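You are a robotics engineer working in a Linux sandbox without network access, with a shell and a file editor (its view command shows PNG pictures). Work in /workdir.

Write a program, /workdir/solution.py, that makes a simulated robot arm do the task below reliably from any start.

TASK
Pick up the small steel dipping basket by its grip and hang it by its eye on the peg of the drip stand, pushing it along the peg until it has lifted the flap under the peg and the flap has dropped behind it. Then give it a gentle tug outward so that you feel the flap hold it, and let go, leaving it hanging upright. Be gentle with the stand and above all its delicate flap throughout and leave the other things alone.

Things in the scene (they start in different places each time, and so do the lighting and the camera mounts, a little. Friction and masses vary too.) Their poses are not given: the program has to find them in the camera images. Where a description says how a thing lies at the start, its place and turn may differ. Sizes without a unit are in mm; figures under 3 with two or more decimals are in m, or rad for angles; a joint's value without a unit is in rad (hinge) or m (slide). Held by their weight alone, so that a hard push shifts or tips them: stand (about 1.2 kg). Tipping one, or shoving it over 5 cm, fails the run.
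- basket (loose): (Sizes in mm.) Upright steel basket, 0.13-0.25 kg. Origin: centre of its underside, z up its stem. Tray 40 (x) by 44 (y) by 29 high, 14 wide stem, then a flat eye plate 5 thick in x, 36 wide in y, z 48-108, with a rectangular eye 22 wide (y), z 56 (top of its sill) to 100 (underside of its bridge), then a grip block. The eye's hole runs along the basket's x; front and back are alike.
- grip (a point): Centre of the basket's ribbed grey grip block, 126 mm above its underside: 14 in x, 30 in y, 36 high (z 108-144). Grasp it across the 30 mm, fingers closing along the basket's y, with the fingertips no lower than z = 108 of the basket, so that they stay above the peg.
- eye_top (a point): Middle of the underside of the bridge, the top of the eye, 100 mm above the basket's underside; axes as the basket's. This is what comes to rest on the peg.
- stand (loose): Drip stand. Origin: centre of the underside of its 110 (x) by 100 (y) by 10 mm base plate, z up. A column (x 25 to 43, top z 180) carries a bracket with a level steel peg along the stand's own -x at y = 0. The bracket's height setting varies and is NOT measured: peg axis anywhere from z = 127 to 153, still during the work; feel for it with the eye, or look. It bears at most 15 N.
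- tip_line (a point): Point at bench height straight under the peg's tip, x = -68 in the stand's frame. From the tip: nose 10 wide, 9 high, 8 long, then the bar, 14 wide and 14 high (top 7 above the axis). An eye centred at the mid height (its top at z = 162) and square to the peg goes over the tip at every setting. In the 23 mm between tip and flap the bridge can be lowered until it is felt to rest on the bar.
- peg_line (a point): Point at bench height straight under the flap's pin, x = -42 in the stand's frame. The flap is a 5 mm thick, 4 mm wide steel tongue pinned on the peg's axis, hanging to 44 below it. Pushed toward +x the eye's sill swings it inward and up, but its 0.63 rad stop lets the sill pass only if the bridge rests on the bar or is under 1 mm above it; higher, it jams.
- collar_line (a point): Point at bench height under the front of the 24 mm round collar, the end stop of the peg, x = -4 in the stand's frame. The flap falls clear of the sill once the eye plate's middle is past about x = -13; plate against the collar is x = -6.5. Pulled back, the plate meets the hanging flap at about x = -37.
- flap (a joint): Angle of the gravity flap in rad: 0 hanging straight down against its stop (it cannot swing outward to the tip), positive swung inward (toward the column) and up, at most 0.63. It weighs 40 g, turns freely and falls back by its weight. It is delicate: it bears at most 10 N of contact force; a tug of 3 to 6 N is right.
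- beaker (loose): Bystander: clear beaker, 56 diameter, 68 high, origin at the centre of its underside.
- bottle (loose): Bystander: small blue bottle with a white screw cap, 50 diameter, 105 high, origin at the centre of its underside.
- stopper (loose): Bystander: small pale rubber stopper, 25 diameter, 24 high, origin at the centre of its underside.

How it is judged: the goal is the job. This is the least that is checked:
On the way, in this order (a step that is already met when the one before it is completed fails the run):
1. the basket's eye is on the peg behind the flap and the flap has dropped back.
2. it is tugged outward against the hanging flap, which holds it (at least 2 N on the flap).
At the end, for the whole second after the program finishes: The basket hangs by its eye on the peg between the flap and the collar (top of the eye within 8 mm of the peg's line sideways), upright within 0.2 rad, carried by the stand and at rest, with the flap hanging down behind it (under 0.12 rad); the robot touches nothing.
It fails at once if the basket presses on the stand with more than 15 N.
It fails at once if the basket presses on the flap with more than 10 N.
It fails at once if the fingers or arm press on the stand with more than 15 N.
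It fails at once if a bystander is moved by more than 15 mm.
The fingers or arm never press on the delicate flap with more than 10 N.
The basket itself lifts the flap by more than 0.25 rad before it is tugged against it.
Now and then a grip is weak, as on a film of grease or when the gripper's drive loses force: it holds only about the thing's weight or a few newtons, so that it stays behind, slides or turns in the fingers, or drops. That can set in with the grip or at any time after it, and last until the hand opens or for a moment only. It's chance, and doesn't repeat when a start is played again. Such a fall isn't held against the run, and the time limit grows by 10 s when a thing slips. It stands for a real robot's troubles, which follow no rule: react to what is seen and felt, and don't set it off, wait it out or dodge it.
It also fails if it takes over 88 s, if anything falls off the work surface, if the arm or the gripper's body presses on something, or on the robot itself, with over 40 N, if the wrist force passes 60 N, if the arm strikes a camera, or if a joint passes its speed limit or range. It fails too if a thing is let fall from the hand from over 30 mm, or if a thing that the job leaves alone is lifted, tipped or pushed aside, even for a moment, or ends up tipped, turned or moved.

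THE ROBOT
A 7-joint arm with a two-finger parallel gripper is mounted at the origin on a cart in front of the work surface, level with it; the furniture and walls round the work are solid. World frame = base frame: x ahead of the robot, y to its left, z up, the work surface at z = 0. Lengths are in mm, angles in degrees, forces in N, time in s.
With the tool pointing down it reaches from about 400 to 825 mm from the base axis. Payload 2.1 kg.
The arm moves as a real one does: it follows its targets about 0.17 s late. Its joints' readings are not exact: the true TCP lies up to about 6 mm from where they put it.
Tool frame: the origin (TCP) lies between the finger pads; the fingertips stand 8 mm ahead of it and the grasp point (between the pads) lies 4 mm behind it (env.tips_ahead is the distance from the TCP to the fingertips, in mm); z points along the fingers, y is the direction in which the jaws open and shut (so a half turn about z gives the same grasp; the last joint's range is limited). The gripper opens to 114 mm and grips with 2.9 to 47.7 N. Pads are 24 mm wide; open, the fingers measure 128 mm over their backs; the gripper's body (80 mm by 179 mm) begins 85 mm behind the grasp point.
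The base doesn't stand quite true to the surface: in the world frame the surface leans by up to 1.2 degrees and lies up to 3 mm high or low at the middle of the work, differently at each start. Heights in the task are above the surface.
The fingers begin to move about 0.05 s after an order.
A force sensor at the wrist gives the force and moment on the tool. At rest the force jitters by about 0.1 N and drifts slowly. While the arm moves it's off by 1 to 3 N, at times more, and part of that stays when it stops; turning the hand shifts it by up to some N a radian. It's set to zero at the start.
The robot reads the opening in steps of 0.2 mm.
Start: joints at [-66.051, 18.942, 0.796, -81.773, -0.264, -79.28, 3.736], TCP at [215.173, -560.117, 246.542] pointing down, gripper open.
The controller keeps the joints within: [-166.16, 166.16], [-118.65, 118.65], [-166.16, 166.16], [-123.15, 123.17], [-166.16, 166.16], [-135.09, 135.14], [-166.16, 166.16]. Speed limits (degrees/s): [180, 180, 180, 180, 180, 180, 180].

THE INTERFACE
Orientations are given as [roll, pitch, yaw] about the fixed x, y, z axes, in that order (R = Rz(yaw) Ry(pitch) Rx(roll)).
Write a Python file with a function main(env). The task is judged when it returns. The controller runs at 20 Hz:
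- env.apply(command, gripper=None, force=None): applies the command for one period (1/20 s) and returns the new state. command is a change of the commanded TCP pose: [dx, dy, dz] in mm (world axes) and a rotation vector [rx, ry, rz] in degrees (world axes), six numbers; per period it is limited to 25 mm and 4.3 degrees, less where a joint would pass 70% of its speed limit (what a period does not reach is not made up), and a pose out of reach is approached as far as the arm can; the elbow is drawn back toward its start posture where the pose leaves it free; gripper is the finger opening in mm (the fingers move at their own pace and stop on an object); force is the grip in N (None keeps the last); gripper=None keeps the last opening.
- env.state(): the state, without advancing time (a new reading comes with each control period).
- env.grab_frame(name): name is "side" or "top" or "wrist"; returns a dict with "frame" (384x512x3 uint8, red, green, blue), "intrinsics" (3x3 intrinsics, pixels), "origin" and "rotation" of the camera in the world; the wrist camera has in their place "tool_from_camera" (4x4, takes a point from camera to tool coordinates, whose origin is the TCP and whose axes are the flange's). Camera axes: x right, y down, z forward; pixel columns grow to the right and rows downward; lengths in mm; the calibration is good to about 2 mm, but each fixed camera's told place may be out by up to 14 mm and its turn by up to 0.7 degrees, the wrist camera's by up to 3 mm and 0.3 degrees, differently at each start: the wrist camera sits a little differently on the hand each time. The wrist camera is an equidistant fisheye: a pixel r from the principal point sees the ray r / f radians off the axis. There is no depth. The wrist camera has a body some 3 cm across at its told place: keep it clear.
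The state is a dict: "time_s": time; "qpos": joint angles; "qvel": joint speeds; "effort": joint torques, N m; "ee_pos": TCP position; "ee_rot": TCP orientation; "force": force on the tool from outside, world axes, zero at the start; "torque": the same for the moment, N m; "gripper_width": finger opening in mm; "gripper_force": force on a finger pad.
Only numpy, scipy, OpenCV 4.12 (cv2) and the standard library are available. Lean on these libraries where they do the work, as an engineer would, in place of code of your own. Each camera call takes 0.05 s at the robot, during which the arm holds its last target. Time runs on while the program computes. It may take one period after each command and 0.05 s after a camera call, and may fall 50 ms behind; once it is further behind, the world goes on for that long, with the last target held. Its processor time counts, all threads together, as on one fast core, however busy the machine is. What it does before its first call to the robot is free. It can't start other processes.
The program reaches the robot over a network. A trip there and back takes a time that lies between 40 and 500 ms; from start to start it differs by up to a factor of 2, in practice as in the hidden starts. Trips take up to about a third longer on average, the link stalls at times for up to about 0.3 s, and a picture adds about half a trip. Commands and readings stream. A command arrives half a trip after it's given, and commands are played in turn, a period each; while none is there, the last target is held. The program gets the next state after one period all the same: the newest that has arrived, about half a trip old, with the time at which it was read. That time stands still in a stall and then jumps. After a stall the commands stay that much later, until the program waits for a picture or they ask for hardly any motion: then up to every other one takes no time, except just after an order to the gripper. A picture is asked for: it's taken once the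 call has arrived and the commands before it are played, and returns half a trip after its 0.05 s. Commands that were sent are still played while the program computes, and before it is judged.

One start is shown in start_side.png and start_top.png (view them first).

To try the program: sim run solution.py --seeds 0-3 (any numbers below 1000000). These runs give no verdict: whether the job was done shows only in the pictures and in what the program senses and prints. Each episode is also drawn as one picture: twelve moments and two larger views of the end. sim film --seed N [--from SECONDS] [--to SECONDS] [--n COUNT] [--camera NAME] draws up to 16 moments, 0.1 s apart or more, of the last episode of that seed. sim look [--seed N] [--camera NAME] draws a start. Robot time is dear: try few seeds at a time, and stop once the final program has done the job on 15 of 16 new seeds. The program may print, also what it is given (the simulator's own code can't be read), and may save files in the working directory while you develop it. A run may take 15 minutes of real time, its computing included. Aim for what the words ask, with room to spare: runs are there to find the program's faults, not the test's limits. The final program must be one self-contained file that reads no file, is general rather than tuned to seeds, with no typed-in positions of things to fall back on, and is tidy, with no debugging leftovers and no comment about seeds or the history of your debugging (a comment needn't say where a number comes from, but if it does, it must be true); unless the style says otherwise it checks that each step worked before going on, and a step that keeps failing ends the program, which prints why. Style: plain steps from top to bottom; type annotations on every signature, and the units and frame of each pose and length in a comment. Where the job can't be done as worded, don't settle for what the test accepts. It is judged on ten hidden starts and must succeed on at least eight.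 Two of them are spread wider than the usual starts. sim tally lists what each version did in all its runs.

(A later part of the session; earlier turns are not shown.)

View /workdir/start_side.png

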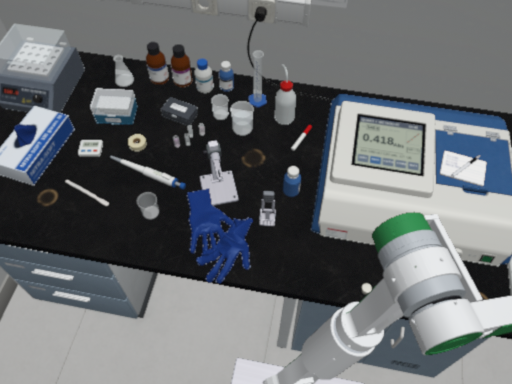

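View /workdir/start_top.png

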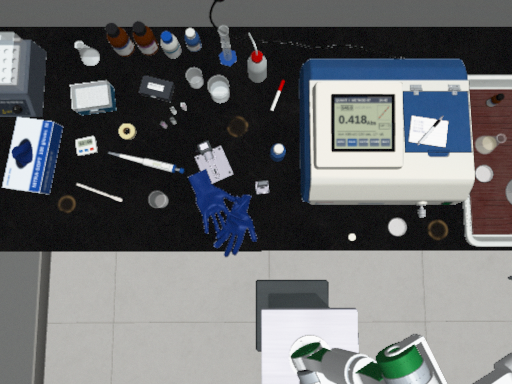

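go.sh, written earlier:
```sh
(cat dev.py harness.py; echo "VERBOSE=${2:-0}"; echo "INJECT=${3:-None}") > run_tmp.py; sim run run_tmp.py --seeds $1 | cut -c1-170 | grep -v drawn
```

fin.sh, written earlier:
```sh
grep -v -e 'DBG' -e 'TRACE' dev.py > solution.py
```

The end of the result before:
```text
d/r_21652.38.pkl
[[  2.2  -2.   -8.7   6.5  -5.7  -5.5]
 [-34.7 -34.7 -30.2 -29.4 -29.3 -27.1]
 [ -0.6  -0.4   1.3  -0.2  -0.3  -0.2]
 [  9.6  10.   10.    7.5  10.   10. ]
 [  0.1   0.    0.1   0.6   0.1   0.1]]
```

```bash
cd /workdir && cat go.sh fin.sh && cat dev.py
```

```bash
cd /workdir && cat harness.py; sim tally
```

```text
(cat dev.py harness.py; echo "VERBOSE=${2:-0}"; echo "INJECT=${3:-None}") > run_tmp.py; sim run run_tmp.py --seeds $1 | cut -c1-170 | grep -v drawn
grep -v -e 'DBG' -e 'TRACE' dev.py > solution.py
"""Hang the dipping basket on the drip stand's peg, behind the flap, and tug it to test the catch.

Lengths are in mm, angles in degrees, forces in N and times in s. A pose is a 4x4 matrix.
Frames: world (the robot's base), tool, stand and basket are as in the task. The peg frame is
the stand's frame, levelled and raised so that z = 0 is the top of the bar.
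"""
from __future__ import annotations

from collections import deque
from dataclasses import dataclass
from typing import Any

import cv2
import numpy as np
from scipy.ndimage import map_coordinates
from scipy.optimize import least_squares
from scipy.spatial.transform import Rotation

Array = np.ndarray
Line = tuple[float, float, float, float, float]
Box = tuple[tuple[float, float, float], tuple[float, float, float]]

PERIOD = 0.05               # s
ATTEMPTS = 8
UP = np.array([0.0, 0.0, 1.0])
# Tool poses that overlook the bench: radius (mm), azimuth (degrees), z (mm), yaw (degrees), world.
SURVEY = np.array([(490, 16, 380, 20), (600, 22, 380, 25), (560, 33, 380, 25)])

EYE_TOP = (0, 0, 100)       # mm, basket frame
SILL_POINT = (0, 0, 53)     # mm, basket frame: where the flap bears
SHOULDER_Z = 108            # mm, basket frame: top of the eye plate
GRASP_Z = 123               # mm, basket frame: the TCP when gripping
HOVER_Z = 195               # mm, basket frame: the TCP for the close look
GRIP_WIDTH = 30             # mm
OPEN_WIDTH = 54             # mm
GRIP_FORCE = 45.0           # N
WEIGHT_RANGE = (1.3, 2.5)   # N, of the basket
TRIAL_LEANS = (0, -4, 4, -8, 8, -12, 12, -16, -20)  # degrees, of a basket that may have turned
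SLIP_PIXELS = 1.8           # about 2 mm of sliding in the fingers

# Places along the peg (mm, peg frame); all but the first two are for the top of the eye.
TIP_X = -68
FLAP_X = -42
ENTRY_X, ENTRY_Z = -88, 9   # lined up before the tip
BAR_X = -60                 # over the bar, where the bridge may come down
NO_JAM_X = -30              # the flap is still well off its stop
FLAP_FALLS_X = -13
PAST_FLAP_X = -9
CATCH_X = -37               # drawn back against the flap
HANG_X = -24
CLEARANCE = 3.0             # mm between bridge and bar when lifted off it

LANDING_SPEED = 2.5         # mm/s, of the bridge coming down on the bar
HEIGHT_GIVE = 0.15          # mm the bridge is raised per N that it presses too hard
HEIGHT_RATE = 0.12          # mm/s per N, likewise
REST_FORCE = 2.0            # N, of the bridge on the bar while sliding
BLOCKED_FORCE = 1.6         # N against the push, beyond the bar's friction

TUG_FORCE = 3.0             # N, felt at the wrist
LEAST_TUG = 2.3             # N, enough if the stand starts to slide
STEADYING_FORCE = 5.5       # N, of the bridge on the bar during the tug
TUG_LEAN = 8.0              # degrees: the most the basket leans either way in the tug
SWING_SPEED = 1.6           # degrees/s


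# ---------------------------------------------------------------- geometry

def pose(xyz: Any = (0, 0, 0), rpy: Any = (0, 0, 0)) -> Array:
    """Pose from a position (mm) and roll, pitch, yaw (degrees), both in the parent frame."""
    matrix = np.eye(4)
    matrix[:3, :3] = Rotation.from_euler("xyz", rpy, degrees=True).as_matrix()
    matrix[:3, 3] = xyz
    return matrix


def place(frame: Array, points: Any) -> Array:
    """Points (mm) given in `frame`, expressed in that frame's parent."""
    return np.asarray(points) @ frame[:3, :3].T + frame[:3, 3]


def heading(frame: Array) -> float:
    """Direction of the frame's x axis about the parent's z, in degrees."""
    return float(np.degrees(np.arctan2(frame[1, 0], frame[0, 0])))


def swung_about(frame: Array, z: float, lean: float) -> Array:
    """A pose (mm) turned by `lean` degrees about the line along its y at its own height z (mm)."""
    return frame @ pose((0, 0, z), (0, lean, 0)) @ pose((0, 0, -z))


def hidden(frame: Array, box: Box, camera: Array, points: Array) -> Array:
    """Which points a box (corners in mm in `frame`) hides from a camera (both mm, world)."""
    inverse = np.linalg.inv(frame)
    start = place(inverse, camera)
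    rays = place(inverse, points) - start + 1e-9
    low, high = (box[0] - start) / rays, (box[1] - start) / rays
    enter, leave = np.minimum(low, high).max(-1), np.maximum(low, high).min(-1)
    return (enter < leave) & (enter < 1) & (leave > 0)


# ---------------------------------------------------------------- what the things look like

class Model:
    """Sample points on the level edges of a thing's bright upper faces (mm, the thing's frame).

    A line is (x0, y0, x1, y1, z), with the bright face on its left. The z of the `riding`
    lines counts from the peg's axis, whose height is called the rise.
    """

    def __init__(self, fixed: list[Line], riding: list[Line], solids: list[Box]) -> None:
        rows = []
        for index, (x0, y0, x1, y1, z) in enumerate(fixed + riding):
            length = np.hypot(x1 - x0, y1 - y0)
            dx, dy, count = (x1 - x0) / length, (y1 - y0) / length, max(1, round(length / 2))
            rows += [(x0 + s * dx, y0 + s * dy, z, -dy, dx, 0, index >= len(fixed))
                     for s in (np.arange(count) + 0.5) * length / count]
        table = np.array(rows)
        self.base, self.brighter, self.rides = table[:, :3], table[:, 3:6], table[:, 6]
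        self.solids = solids

    def points(self, rise: float) -> Array:
        """The sample points (mm, the thing's frame) with the peg's axis at `rise` mm."""
        return self.base + np.outer(self.rides, (0, 0, rise))


def face(x0: float, x1: float, y0: float, y1: float, z: float, trim: float) -> list[Line]:
    """The sides of a bright level rectangle, less `trim` at the corners (mm, the thing's frame)."""
    return [(x0 + trim, y0, x1 - trim, y0, z), (x1, y0 + trim, x1, y1 - trim, z),
            (x1 - trim, y1, x0 + trim, y1, z), (x0, y1 - trim, x0, y0 + trim, z)]


def reverse(lines: list[Line]) -> list[Line]:
    """The same lines with the bright side swapped."""
    return [(x1, y1, x0, y0, z) for x0, y0, x1, y1, z in lines]


# The stand's edges (mm, stand frame).
COLUMN_TOP = face(25, 43, -12, 12, 180, 1.5)
BAR_AND_NOSE = [(-58, -7, -8, -7, 7), (-8, 7, -58, 7, 7), (-68, 3, -68, -3, 4)]
SLOT = reverse(face(-60, -38, -2.7, 2.7, 7, 1.5))
STAND = Model(COLUMN_TOP, BAR_AND_NOSE + SLOT, [])
# With the basket on the peg the camera is past the column, whose back may shine like its top.
COLUMN = Model([COLUMN_TOP[0], *COLUMN_TOP[2:]], [], [])

# The basket's edges and the boxes that may hide them (mm, basket frame).
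GRIP_TOP = face(-6.5, 6.5, -14.5, 14.5, 143, 2)
# The parts of the grip's top that stay clear when it is lit from the front or seen over the bar.
GRIP_ENDS = [GRIP_TOP[0], GRIP_TOP[2], (-6.5, 12.5, -6.5, 8.5, 143), (-6.5, -8.5, -6.5, -12.5, 143)]
RIBS = ([(7, -4, 7, 4, z) for z in (118, 128.2, 138.2)]  # rims of the grooves in its front
        + [(7, 4, 7, -4, z) for z in (124.5, 134.5)])
SHOULDERS = [line for y0, y1, inner in ((15, 18, 0), (-18, -15, 2))
             for side, line in enumerate(face(-2.5, 2.5, y0, y1, SHOULDER_Z, 0.5)) if side != inner]
GRIP_FOOT = [(6, 6, 6, -6, 111)]  # its rounded lower front edge, dark against the bar
SILL = face(-2.5, 2.5, -11, 11, 56, 1)
TRAY_RIM = face(-20, 20, -22, 22, 29, 13)
GRIP_AND_POSTS = [((-7, -15, 108.5), (5.9, 15, 140)),
                  ((-2.5, 11.5, 57), (2.5, 18, 107)), ((-2.5, -18, 57), (2.5, -11.5, 107))]
BASKET_AFAR = Model(GRIP_TOP + SHOULDERS + SILL + TRAY_RIM, [], [])
BASKET_ABOVE = Model(GRIP_TOP + SHOULDERS + SILL, [], GRIP_AND_POSTS)
BASKET_IN_HAND = Model(GRIP_ENDS + RIBS + SHOULDERS + SILL, [], GRIP_AND_POSTS)
BASKET_ON_PEG = Model(GRIP_ENDS + RIBS + GRIP_FOOT + SHOULDERS, [], GRIP_AND_POSTS)


# ---------------------------------------------------------------- seeing

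class View:
    """A wrist picture with the tool's and the camera's pose (mm, world)."""

    def __init__(self, picture: dict, state: dict) -> None:
        # In red the steel is bright, while the bench and the blue gloves are both dark.
        self.red = picture["frame"][..., 0].astype(np.float32)
        self.intrinsics = np.asarray(picture["intrinsics"])
        self.tool = pose(state["ee_pos"], state["ee_rot"])
        self.camera = self.tool @ picture["tool_from_camera"]
        self.opening = state["gripper_width"]

    def project(self, points: Array) -> Array:
        """Fisheye pixels (column, row) of points (mm, world)."""
        rays = (points - self.camera[:3, 3]) @ self.camera[:3, :3]
        off_axis = np.hypot(rays[..., 0], rays[..., 1]) + 1e-9
        scale = np.arctan2(off_axis, rays[..., 2]) / off_axis
        focal, centre = np.diag(self.intrinsics)[:2], self.intrinsics[:2, 2]
        return rays[..., :2] * scale[..., None] * focal + centre

    def shows(self, points: Array) -> Array:
        """Which points (mm, world) are in the picture, clear of the gripper's body and fingers."""
        column, row = np.moveaxis(self.project(points), -1, 0)
        seen = (column > 5) & (column < 506) & (row > 5) & (row < 305)
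        inner, outer = self.opening / 2 - 1, self.opening / 2 + 12  # mm, tool y
        for low, high in ((inner, outer), (-outer, -inner)):
            seen &= ~hidden(self.tool, ((-14, low, -90), (14, high, 10)), self.camera[:3, 3], points)
        return seen


# The searched part of the bench, as a grid (mm, world).
CELL = 2.0
GRID_X, GRID_Y = np.meshgrid(np.arange(300, 812, CELL), np.arange(-92, 580, CELL), indexing="ij")


def slope_map(views: list[View], z: float) -> Array:
    """Mean direction of brightening over the views, on the grid laid at height z (mm, world)."""
    size = GRID_X.shape[::-1]
    coarse = np.dstack([cv2.resize(grid, None, fx=0.25, fy=0.25, interpolation=cv2.INTER_AREA)
                        for grid in (GRID_X, GRID_Y, np.full_like(GRID_X, z))])
    total, count = np.zeros((2, *GRID_X.shape), np.float32), np.zeros(GRID_X.shape, np.float32)
    for view in views:
        pixels = cv2.resize(view.project(coarse).astype(np.float32), size)
        flat = cv2.GaussianBlur(cv2.remap(view.red, pixels, None, cv2.INTER_LINEAR), (0, 0), 0.6)
        slope = np.array(np.gradient(flat, CELL))
        seen = cv2.resize(view.shows(coarse).astype(np.float32), size)
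        total += slope * seen / np.sqrt(slope[0] ** 2 + slope[1] ** 2 + 36)
        count += seen
    return total / np.maximum(count, 2)


def search(views: list[View], model: Model, yaws: Any, heights: list[tuple[float, float]],
           allowed: Any = True) -> tuple[Array, float, float]:
    """Best upright pose (mm, world) on the allowed grid cells, its rise (mm) and its score.

    Every yaw (degrees) is tried with every pair of bench height (mm, world) and rise (mm).
    """
    pad, (rows, columns) = 40, GRID_X.shape
    levels = {z for bench, rise in heights for z in model.points(rise)[:, 2] + bench}
    maps = {z: np.pad(slope_map(views, z), ((0, 0), (pad, pad), (pad, pad))) for z in levels}
    best = (np.eye(4), 0.0, -1.0)
    for yaw in yaws:
        turn = pose(rpy=(0, 0, yaw))
        cells = np.round(place(turn, model.base)[:, :2] / CELL).astype(int) + pad
        directions = [tuple(d) for d in place(turn, model.brighter)[:, :2].round(3).tolist()]
        for bench, rise in heights:
            score, slopes = np.zeros(GRID_X.shape, np.float32), {}
            for (i, j), (dx, dy), z in zip(cells, directions, model.points(rise)[:, 2] + bench):
                if (dx, dy, z) not in slopes:
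                    slopes[dx, dy, z] = cv2.addWeighted(maps[z][0], dx, maps[z][1], dy, 0)
                cv2.add(score, slopes[dx, dy, z][i:i + rows, j:j + columns], score)
            peak = np.unravel_index(np.argmax(score * allowed), score.shape)
            if score[peak] / len(cells) > best[2]:
                found = pose((GRID_X[peak], GRID_Y[peak], bench), (0, 0, yaw))
                best = (found, rise, score[peak] / len(cells))
    return best


def find_edges(view: View, model: Model, frame: Array, rise: float,
               reach: float) -> tuple[Array, Array, Array, int]:
    """Seek the model's edges within `reach` pixels of where `frame` (mm, world) puts them.

    Returns the indices of the points found, their pixels, the edges' normals in the picture,
    and the number of points that should have been in sight.
    """
    points = place(frame, model.points(rise))
    seen = view.shows(points)
    for solid in model.solids:
        seen &= ~hidden(frame, solid, view.camera[:3, 3], points)
    pixels = view.project(points)
    along = view.project(points + np.cross(model.brighter, (0, 0, 1)) @ frame[:3, :3].T) - pixels
    normals = along[:, ::-1] * (1, -1) / np.linalg.norm(along, axis=1, keepdims=True)
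    offsets = np.arange(-reach - 0.75, reach + 0.76, 0.25)
    samples = pixels[:, None] + offsets[:, None] * normals[:, None]
    profile = map_coordinates(view.red, samples.T[::-1], order=1, mode="nearest").T
    slope, offsets = (profile[:, 6:] - profile[:, :-6]) / 1.5, offsets[3:-3]
    peak = np.argmax(slope * np.exp(-0.5 * (offsets / reach) ** 2), axis=1)
    near = np.abs(offsets - offsets[peak, None]) <= 1
    weights = np.maximum(slope, 0) ** 3 * near + 1e-9
    shift = (weights * offsets).sum(1) / weights.sum(1)
    found = np.flatnonzero(seen & (slope[np.arange(len(peak)), peak] > 4))
    return found, (pixels + shift[:, None] * normals)[found], normals[found], int(seen.sum())


def fit(views: list[View], model: Model, guess: Array, rise: float,
        spread: Any, reaches: Any = (5, 3, 2, 2)) -> tuple[Array, float, float]:
    """Fit the model's edges to the views: pose (mm, world), rise (mm), share of edges matched.

    `spread` says how far the guess may be out: x, y, z (mm) and roll, pitch, yaw (degrees)
    in the thing's frame at the height of the grip, then the rise (mm).
    """
    pivot = pose((0, 0, 126))

    def frame_of(change: Array) -> Array:
        return guess @ pivot @ pose(change[:3], change[3:6]) @ np.linalg.inv(pivot)

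    def misses(change: Array) -> Array:
        points = place(frame_of(change), model.points(rise + change[6]))
        return np.concatenate([((view.project(points[found]) - pixels) * normals).sum(1)
                               for view, (found, pixels, normals, _) in zip(views, edges)])

    def costs(scaled: Array) -> Array:
        return np.r_[np.arcsinh(misses(scaled * spread) / 0.4) * 0.7, scaled]

    scaled = np.zeros(7)
    for reach in reaches:
        change = scaled * spread
        edges = [find_edges(view, model, frame_of(change), rise + change[6], reach) for view in views]
        scaled = least_squares(costs, scaled, method="lm", ftol=1e-3).x
    change = scaled * spread
    matched = np.sum(np.abs(misses(change)) < 1) / max(20, sum(edge[3] for edge in edges))
    return frame_of(change), rise + change[6], float(matched)
< truncated lines 299-577 >
...), (0, 0, arm.env.tips_ahead))  # fingertips, basket frame
    print("DBG hold", pp(hold @ pose(EYE_TOP, (180, 0, 0))), round(matched, 2))
    if matched < 0.4 or abs(x) > 7 or not SHOULDER_Z + 1 < z < SHOULDER_Z + 15:
        raise Trouble("the basket does not sit well in the fingers")
    return hold


def check_hold(arm: Arm, hold: Array, model: Model) -> View:
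    """Make sure from a new picture, which is returned, that the basket has not slipped."""
    view = arm.look()
    expected = view.tool @ hold
    found, _, matched = fit([view], model, expected, 0, (3, 1, 3, 0.3, 3, 0.5, 1))
    points = model.base[model.base[:, 2] != SHOULDER_Z]  # the pads hide the shoulders
    moved = (view.project(place(found, points)) - view.project(place(expected, points)))[:, 1]
    print("DBG check", round(arm.states[-1]["time_s"], 1), round(matched, 2), np.abs(moved).max().round(2), arm.mean("gripper_force", 3).round())
    if matched < 0.45 or np.abs(moved).max() > SLIP_PIXELS:
        raise Slip("the basket has slipped in the fingers")
    return view


def lift(arm: Arm, hold: Array) -> float:
    """Lift the basket just off the bench, check that it came along and return its weight (N)."""
    arm.glide(pose(12 * UP) @ arm.target)
    check_hold(arm, hold, BASKET_IN_HAND)
    if arm.grip_is_weak():
        raise Slip("the grip has lost its force")
    print("DBG weight", arm.force(5))
    return float(np.clip(-arm.force(5)[2], *WEIGHT_RANGE))


def line_up(arm: Arm, hold: Array, stand: Stand) -> None:
    """Carry the basket before the peg's tip and align the two as seen in one picture."""
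    arm.glide(pose(24 * UP) @ arm.target)
    x, y, _ = eye_at(stand.peg, hold, arm.target)  # mm, peg frame
    if x > ENTRY_X - 15 and abs(y) > 15:           # beside the stand: go round the tip
        arm.glide(pose(stand.peg[:3, 0] * (ENTRY_X - 30 - x)) @ arm.target)
    for _ in range(3):
        arm.glide(tool_for(stand.peg, hold, (ENTRY_X, 0, ENTRY_Z)), speed=70)
        view = check_hold(arm, hold, BASKET_IN_HAND)
        frame, rise, matched = fit([view], STAND, stand.frame, stand.rise,
                                   (4, 4, 3, 0.3, 0.3, 2, 3), reaches=(8, 4, 2, 2))
        if matched < 0.45:
            continue
        stand.frame, stand.rise = frame, rise
        _, aside, above = eye_at(stand.peg, hold, view.tool)
        print("DBG lineup", pp(frame), round(rise, 1), round(matched, 2), eye_at(stand.peg, hold, view.tool))
        if abs(aside) < 2 and abs(above - ENTRY_Z) < 5:
            arm.tare = arm.mean("force", 5)
            arm.glide(tool_for(stand.peg, hold, (TIP_X - 10, 0, ENTRY_Z)))
            return
    raise Trouble("the eye does not line up with the peg")


def regrip(arm: Arm, basket: Array, stand: Stand, weight: float, behind_flap: bool) -> Array:
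    """Grip the basket (pose in mm, world; weight in N) where it hangs; returns the hold."""
    hold = grasp(arm, basket, on_peg=True)
    arm.tare[2] -= weight  # the peg bore it when the force was zeroed
    x, _, z = eye_at(stand.peg, hold, arm.tool())  # mm, peg frame
    stand.rise += z
    if behind_flap or x < NO_JAM_X + 3:  # further in, the raised flap may be lying on the sill
        arm.glide(pose(CLEARANCE * UP) @ arm.target)
    arm.glide(tool_for(stand.peg, hold, eye_at(stand.peg, hold, arm.target)))
    return hold


def slide(arm: Arm, hold: Array, stand: Stand, goal: float) -> float:
    """Move the eye inward to x = `goal` (mm, peg frame) or to an obstacle, resting on the bar.

    The bridge comes down on the way: a moving arm touches softly, whereas the joints' friction
    makes a standing one press hard. Returns the z at which the bar was felt (mm, peg frame).
    """
    peg = stand.peg
    x, _, z = eye_at(peg, hold, arm.target)  # mm, peg frame
    no_jam_x = max(NO_JAM_X, x + 5)          # mm, peg frame: no further until the bar is felt
    felt_x, felt_z = None, 0.0               # mm, peg frame: where the bar was last felt
    for _ in range(round(22 / PERIOD)):
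        along, aside, support = arm.force() @ peg[:3, :3]
        real_x, _, real_z = eye_at(peg, hold, arm.tool())
        blocked = np.hypot(min(along, 0), aside / 2) > BLOCKED_FORCE + 0.25 * max(support, 0)
        if blocked or (real_x > goal - 0.8 and felt_x is not None):
            print("DBG slid", round(arm.states[-1]["time_s"], 1), blocked, round(real_x, 1), round(felt_z, 1), arm.force() @ peg[:3, :3])
            arm.step(tool_for(peg, hold, (real_x, 0, z)))
            return felt_z
        if support > REST_FORCE / 2 and real_x > TIP_X:
            z = real_z if felt_x is None else z
            felt_x, felt_z = real_x, real_z
        excess = 0.0 if felt_x is None else np.clip(support - REST_FORCE, -3, 5)
        z += HEIGHT_RATE * excess * PERIOD
        if felt_x is None and x > BAR_X and real_z - z < 2:
            z -= LANDING_SPEED * PERIOD
        if z < -8:
            raise Trouble("the bridge found no bar to rest on")
        on_bar = felt_x is not None and real_x - felt_x < 6
        if x - real_x < 8 and (on_bar or x < no_jam_x):
            speed = 10 if x < BAR_X else 4 if felt_x is None else 8  # mm/s
            x = min(x + speed * PERIOD, goal)
        arm.step(tool_for(peg, hold, (x, 0, z + HEIGHT_GIVE * excess)))
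        if VERBOSE > 1: TRACE("push", arm, peg, hold)
    raise Trouble("the basket makes no headway along the peg")


def push_past_flap(arm: Arm, hold: Array, stand: Stand) -> None:
    """Push the eye along the peg, lifting the flap, and see that it got to where the flap drops."""
    bar_z = 0.0  # mm, peg frame
    if eye_at(stand.peg, hold, arm.target)[0] < PAST_FLAP_X - 2:
        bar_z = slide(arm, hold, stand, PAST_FLAP_X)
    x, _, z = eye_at(stand.peg, hold, arm.target)  # mm, peg frame
    if x < BAR_X:
        arm.glide(tool_for(stand.peg, hold, (ENTRY_X, 0, z)))
        raise Trouble("the eye met the peg's tip")
    if arm.grip_is_weak():
        raise Slip("the grip has lost its force")
    if x > FLAP_FALLS_X:
        arm.glide(tool_for(stand.peg, hold, (x, 0, bar_z + CLEARANCE)))
    view = check_hold(arm, hold, BASKET_ON_PEG)
    stand.rise += bar_z
    stand.follow(view)
    sill = place(np.linalg.inv(stand.peg) @ view.tool @ hold, SILL_POINT)  # mm, peg frame
    short = FLAP_FALLS_X - sill[0]
    if short > 0:
        raise Trouble(f"the basket stopped {short:.0f} mm short of clearing the flap")


def tug(arm: Arm, hold: Array, stand: Stand) -> None:
    """Pull the sill outward against the flap until the flap is felt to hold.

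    Unloaded, the stand slides under a smaller pull than the tug, so the bridge presses it down
    meanwhile. The basket starts leaning and swings upright: the bridge then rubs inward, and
    its friction takes none of the pull off the flap.
    """
    peg, upright_tare = stand.peg, arm.tare

    def leaning(sill_x: float, bridge_z: float, lean: float) -> Array:
        """Tool pose (mm, world) for the sill's x and the bridge's z (mm, peg frame) and a lean."""
        bridge_x = sill_x + (EYE_TOP[2] - SILL_POINT[2]) * np.sin(np.radians(lean))
        return tool_for(peg, hold, (bridge_x, 0, bridge_z), lean)

    x, z, lean = CATCH_X + 3.5, CLEARANCE, -TUG_LEAN  # mm, peg frame; degrees
    arm.glide(leaning(x, z, lean), speed=18)
    arm.settle()
    tare_per_degree = (arm.mean("force", 5) - upright_tare) / lean
    print("DBG tare", tare_per_degree * lean @ peg[:3, :3])
    pulls, held = deque([0.0], maxlen=4), 0.0  # N; `held` is the most that lasted four periods
    last_x, bar_z = CATCH_X - 10.0, None       # mm, peg frame
    sinking = False
    while held < TUG_FORCE and x > last_x and z > -6 and lean < TUG_LEAN:
        arm.tare = upright_tare + lean * tare_per_degree
        pull, _, support = arm.force() @ peg[:3, :3]
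        real_z = eye_at(peg, hold, arm.tool())[2]
        pulls.append(pull)
        held = max(held, min(pulls))
        if held > LEAST_TUG:
            last_x = max(last_x, x - 2.5)  # further than this, the stand is being dragged
        if bar_z is None and support > 1:
            bar_z = z = real_z
        sinking = bar_z is not None and real_z < bar_z - 1.3  # the fingers slide down the grip
        if sinking or arm.grip_is_weak():
            break
        excess = 0.0 if bar_z is None else np.clip(support - STEADYING_FORCE, -5, 5)
        z += (-LANDING_SPEED if bar_z is None else HEIGHT_RATE * excess) * PERIOD
        wanted = np.clip(0.75 * support, 1.5, TUG_FORCE + 0.9)  # N, as much as the stand will take
        x -= np.clip(0.55 * (wanted - pull), -2, 2) * PERIOD
        lean += SWING_SPEED * PERIOD
        arm.step(leaning(x, z + HEIGHT_GIVE * excess, lean))
        TRACE("tug %.1f %.1f" % (lean, x), arm, peg, hold)
    arm.tare = upright_tare
    print("DBG tug", round(arm.states[-1]["time_s"], 1), round(held, 2), round(lean, 1), round(x, 1), round(z, 1))
    # Ease the pull first, then the bridge's load, and only then straighten the basket.
    arm.glide(leaning(x + 3, z + 1, lean))
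    arm.glide(leaning(x + 6, CLEARANCE + 2, lean))
    arm.wait(0.2)
    arm.glide(leaning(max(x + 7, CATCH_X + 4), CLEARANCE, 0), speed=10)
    if held < TUG_FORCE and (arm.grip_is_weak() or sinking):
        raise Slip("the grip gave way in the tug")
    if held < LEAST_TUG:
        check_hold(arm, hold, BASKET_ON_PEG)
        raise Trouble(f"the flap was not felt to hold (a pull of {held:.1f} N)")
    print(f"The flap held a pull of {held:.1f} N.")


def straighten(arm: Arm, hold: Array, stand: Stand, least_x: float) -> Array:
    """See how the basket on the peg now sits in the fingers and turn it upright; returns the hold.

    Let go more than a few degrees from upright, it would swing for a long time. Its eye is
    brought just above the bar, at x = `least_x` (mm, peg frame) or further in.
    """
    view = arm.look()
    guesses = [swung_about(view.tool @ hold @ pose((0, 0, slid)), GRASP_Z, lean)
               for slid in (0, -4, 4, -8, -12) for lean in TRIAL_LEANS]
    basket, matched = best_fit(view, BASKET_ON_PEG, guesses, (2, 1, 2, 0.3, 1.5, 0.5, 1))
    seen = np.linalg.inv(view.tool) @ basket
    print("DBG straighten", pp(seen @ pose(EYE_TOP, (180, 0, 0))), round(matched, 2))
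    if matched > 0.6 and np.linalg.norm(place(seen, SILL_POINT) - place(hold, SILL_POINT)) > 1.5:
        hold = seen
    x = max(eye_at(stand.peg, hold, arm.target)[0], least_x)
    arm.glide(tool_for(stand.peg, hold, (x, 0, CLEARANCE)), speed=15)
    return hold


def set_down(arm: Arm, floor: float) -> None:
    """Lower the basket until it is borne, the TCP at most to z = `floor` (mm, world)."""
    for _ in range(4):
        gap = arm.target[2, 3] - floor  # mm
        if not arm.holding or arm.force(5)[2] > 0.8:
            return
        if gap < 20:
            arm.creep(-UP, gap, speed=4, limit=1.2)
            return
        arm.creep(-UP, gap - 13, speed=20, limit=2.5)
        arm.settle()


def look_around(arm: Arm, stand: Stand) -> list[View]:
    """Rise clear of the stand and picture the bench under the hand from two places."""
    above = np.array([*arm.target[:2, 3], 250])  # mm, world
    views = []
    for position in (above, above - 70 * stand.peg[:3, 0]):
        arm.glide(pointing_down(position, heading(arm.target)))
        views.append(arm.look())
    return views


def recover(arm: Arm, hold: Array, stand: Stand, bench_z: float) -> bool:
    """Set the basket down on what is beneath it (bench z in mm, world); True if that is the peg."""
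    x, y, _ = place(np.linalg.inv(stand.peg), arm.target[:3, 3])  # mm, peg frame
    on_peg = x > TIP_X and abs(y) < 10
    try:
        if on_peg and arm.holding and not NO_JAM_X + 5 < x < FLAP_FALLS_X:
            straighten(arm, hold, stand, BAR_X + 5)
        underside = stand.peg[2, 3] - EYE_TOP[2] if on_peg else bench_z  # mm, world
        set_down(arm, underside + GRASP_Z - 5)
    except Slip as slip:
        print(f"While setting it down, {slip}.")
    if arm.states[-1]["gripper_width"] < GRIP_WIDTH - 5:  # the shut fingers may be on top of it
        arm.glide(pose(20 * UP) @ arm.target)
    return on_peg


def withdraw(arm: Arm, basket: Array, stand: Stand) -> None:
    """Rise clear and check that the basket (pose in mm, world) hangs between flap and collar."""
    arm.glide(pose(70 * UP) @ arm.target)
    arm.settle()
    x, y, _ = place(np.linalg.inv(stand.peg) @ basket, EYE_TOP)  # mm, peg frame
    if not (FLAP_X < x < 0 and abs(y) < 7):
        raise Trouble(f"the basket hangs out of place, at x = {x:.0f}, y = {y:.0f} mm")
    print("The basket hangs at rest on the peg, behind the flap.")


def hang_basket(arm: Arm) -> None:
    """The whole job; after a slip or a failed check the basket is set down and gripped anew."""
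    views = survey(arm)
    stand = find_stand(views)
    arm.step(arm.target, OPEN_WIDTH)
    basket = find_on_bench(arm, views, stand)
    on_peg = behind_flap = tugged = False
    hold = pointing_down((0, 0, GRASP_Z), 0)  # mm, tool frame; until it has been seen
    weight = WEIGHT_RANGE[0]                  # N, until it has been felt
    bench_z = basket[2, 3]                    # mm, world
    for _ in range(ATTEMPTS):
        try:
            if on_peg:
                hold = regrip(arm, basket, stand, weight, behind_flap)
            else:
                bench_z = basket[2, 3]
                hold = grasp(arm, basket, on_peg=False)
                weight = lift(arm, hold)
                line_up(arm, hold, stand)
            if not behind_flap:
                push_past_flap(arm, hold, stand)
                on_peg = behind_flap = True
            if not tugged:
                tug(arm, hold, stand)
                tugged = True
            hold = straighten(arm, hold, stand, CATCH_X + 4)
            slide(arm, hold, stand, HANG_X)
        except Trouble as trouble:
            print(f"At {arm.states[-1]['time_s']:.1f} s {trouble}; setting it down.")
            behind_flap = tugged or (behind_flap and isinstance(trouble, Slip))
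            on_peg = recover(arm, hold, stand, bench_z)

        arm.fingers(OPEN_WIDTH)
        basket, at_rest = find_hanging(arm, stand) if on_peg else (find_set_down(arm, bench_z), True)
        if basket is None and behind_flap:
            raise Trouble("the basket was let go on the peg but is not seen there")
        if basket is None:
            on_peg, basket = False, find_on_bench(arm, look_around(arm, stand), stand)
        elif tugged and at_rest:
            withdraw(arm, basket, stand)
            return
        elif tugged:
            print("The basket is swinging; gripping it again to still it.")
    raise Trouble(f"the basket could not be hung in {ATTEMPTS} attempts")


def main(env: Any) -> None:
    """Do the job, or say why it could not be done."""
    cv2.setNumThreads(1)
    try:
        hang_basket(Arm(env))
    except Trouble as trouble:
        print(f"Giving up: {trouble}.")
```

```text


_main = main
def main(env):
    import pickle, time, traceback, builtins
    log, shots = [], []
    dumped = []
    def dump():
        name = 'd/r_%.2f.pkl' % (time.time() % 1e5); dumped.append(1)
        pickle.dump((shots, log), open('/workdir/' + name, 'wb')); print(name)
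    class Wrap:
        tips_ahead = env.tips_ahead
        cmd = np.zeros(3)
        def apply(s, c, gripper=None, force=None):
            if INJECT:
                import sys
                fr=sys._getframe(); names=[]
                while fr: names.append(fr.f_code.co_name); fr=fr.f_back
                if INJECT[0] in names:
                    s.n = getattr(s,'n',0)+1
                    if s.n==INJECT[1]: gripper,force=INJECT[2]; print('inject',env.state()['time_s'])
                    if s.n==INJECT[1]+6 and INJECT[2][0]>0: gripper,force=0,45
            st = env.apply(c, gripper, force); s.cmd = s.cmd + np.array(c[:3]); log.append((s.cmd, st))
            if st['time_s'] > 86.5 and not dumped: dump()
            return st
        def state(s): return env.state()
        def grab_frame(s, n):
            f = env.grab_frame(n); shots.append(dict(f, state=env.state(), name=n)); return f
    try:
        _main(Wrap())
    except Exception:
        print(traceback.format_exc())
    dump()

np.set_printoptions(precision=2,suppress=True,linewidth=200)
def pp(F): return np.r_[F[:3,3],Rotation.from_matrix(F[:3,:3]).as_euler('xyz',degrees=True)]
_n=[0]
def TRACE(tag,arm,peg,hold):
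    _n[0]+=1
    if VERBOSE and _n[0]%(4 if tag=='push' else 2)==0: print(tag,round(arm.states[-1]['time_s'],2),eye_at(peg,hold,arm.target),eye_at(peg,hold,arm.tool()),arm.force()@peg[:3,:3])
versions 1-9: 25 runs
version 10, run_tmp.py: 8 runs, on seeds 40-47; peak wrist force 7 N, highest fall 1 mm, largest shift of a thing to be left alone 57 mm
version 11, run_tmp.py: 8 runs, on seeds 45,47-53; peak wrist force 8 N, highest fall 0 mm, largest shift of a thing to be left alone 0 mm
version 12, run_tmp.py: 1 runs, on seeds 5; peak wrist force 2 N, highest fall 30 mm, largest shift of a thing to be left alone 0 mm
version 13, run_tmp.py: 1 runs, on seeds 54; peak wrist force 6 N, highest fall 24 mm, largest shift of a thing to be left alone 0 mm
version 14, run_tmp.py: 1 runs, on seeds 55; peak wrist force 4 N, highest fall 0 mm, largest shift of a thing to be left alone 0 mm
version 15, run_tmp.py: 1 runs, on seeds 55; peak wrist force 5 N, highest fall 0 mm, largest shift of a thing to be left alone 0 mm
version 16, run_tmp.py: 5 runs, on seeds 5,54,56-58; peak wrist force 6 N, highest fall 0 mm, largest shift of a thing to be left alone 0 mm
version 17, solution.py as it stands: 8 runs, on seeds 100-107; peak wrist force 7 N, highest fall 0 mm, largest shift of a thing to be left alone 0 mm
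version 18, run_tmp.py: 1 runs, on seeds 100; peak wrist force 6 N, highest fall 0 mm, largest shift of a thing to be left alone 0 mm
version 19, run_tmp.py: 2 runs, on seeds 59-60; peak wrist force 6 N, highest fall 0 mm, largest shift of a thing to be left alone 0 mm
version 20, run_tmp.py: 1 runs, on seeds 59; peak wrist force 5 N, highest fall 0 mm, largest shift of a thing to be left alone 0 mm
version 21, run_tmp.py: 1 runs, on seeds 59; peak wrist force 5 N, highest fall 0 mm, largest shift of a thing to be left alone 0 mm
```

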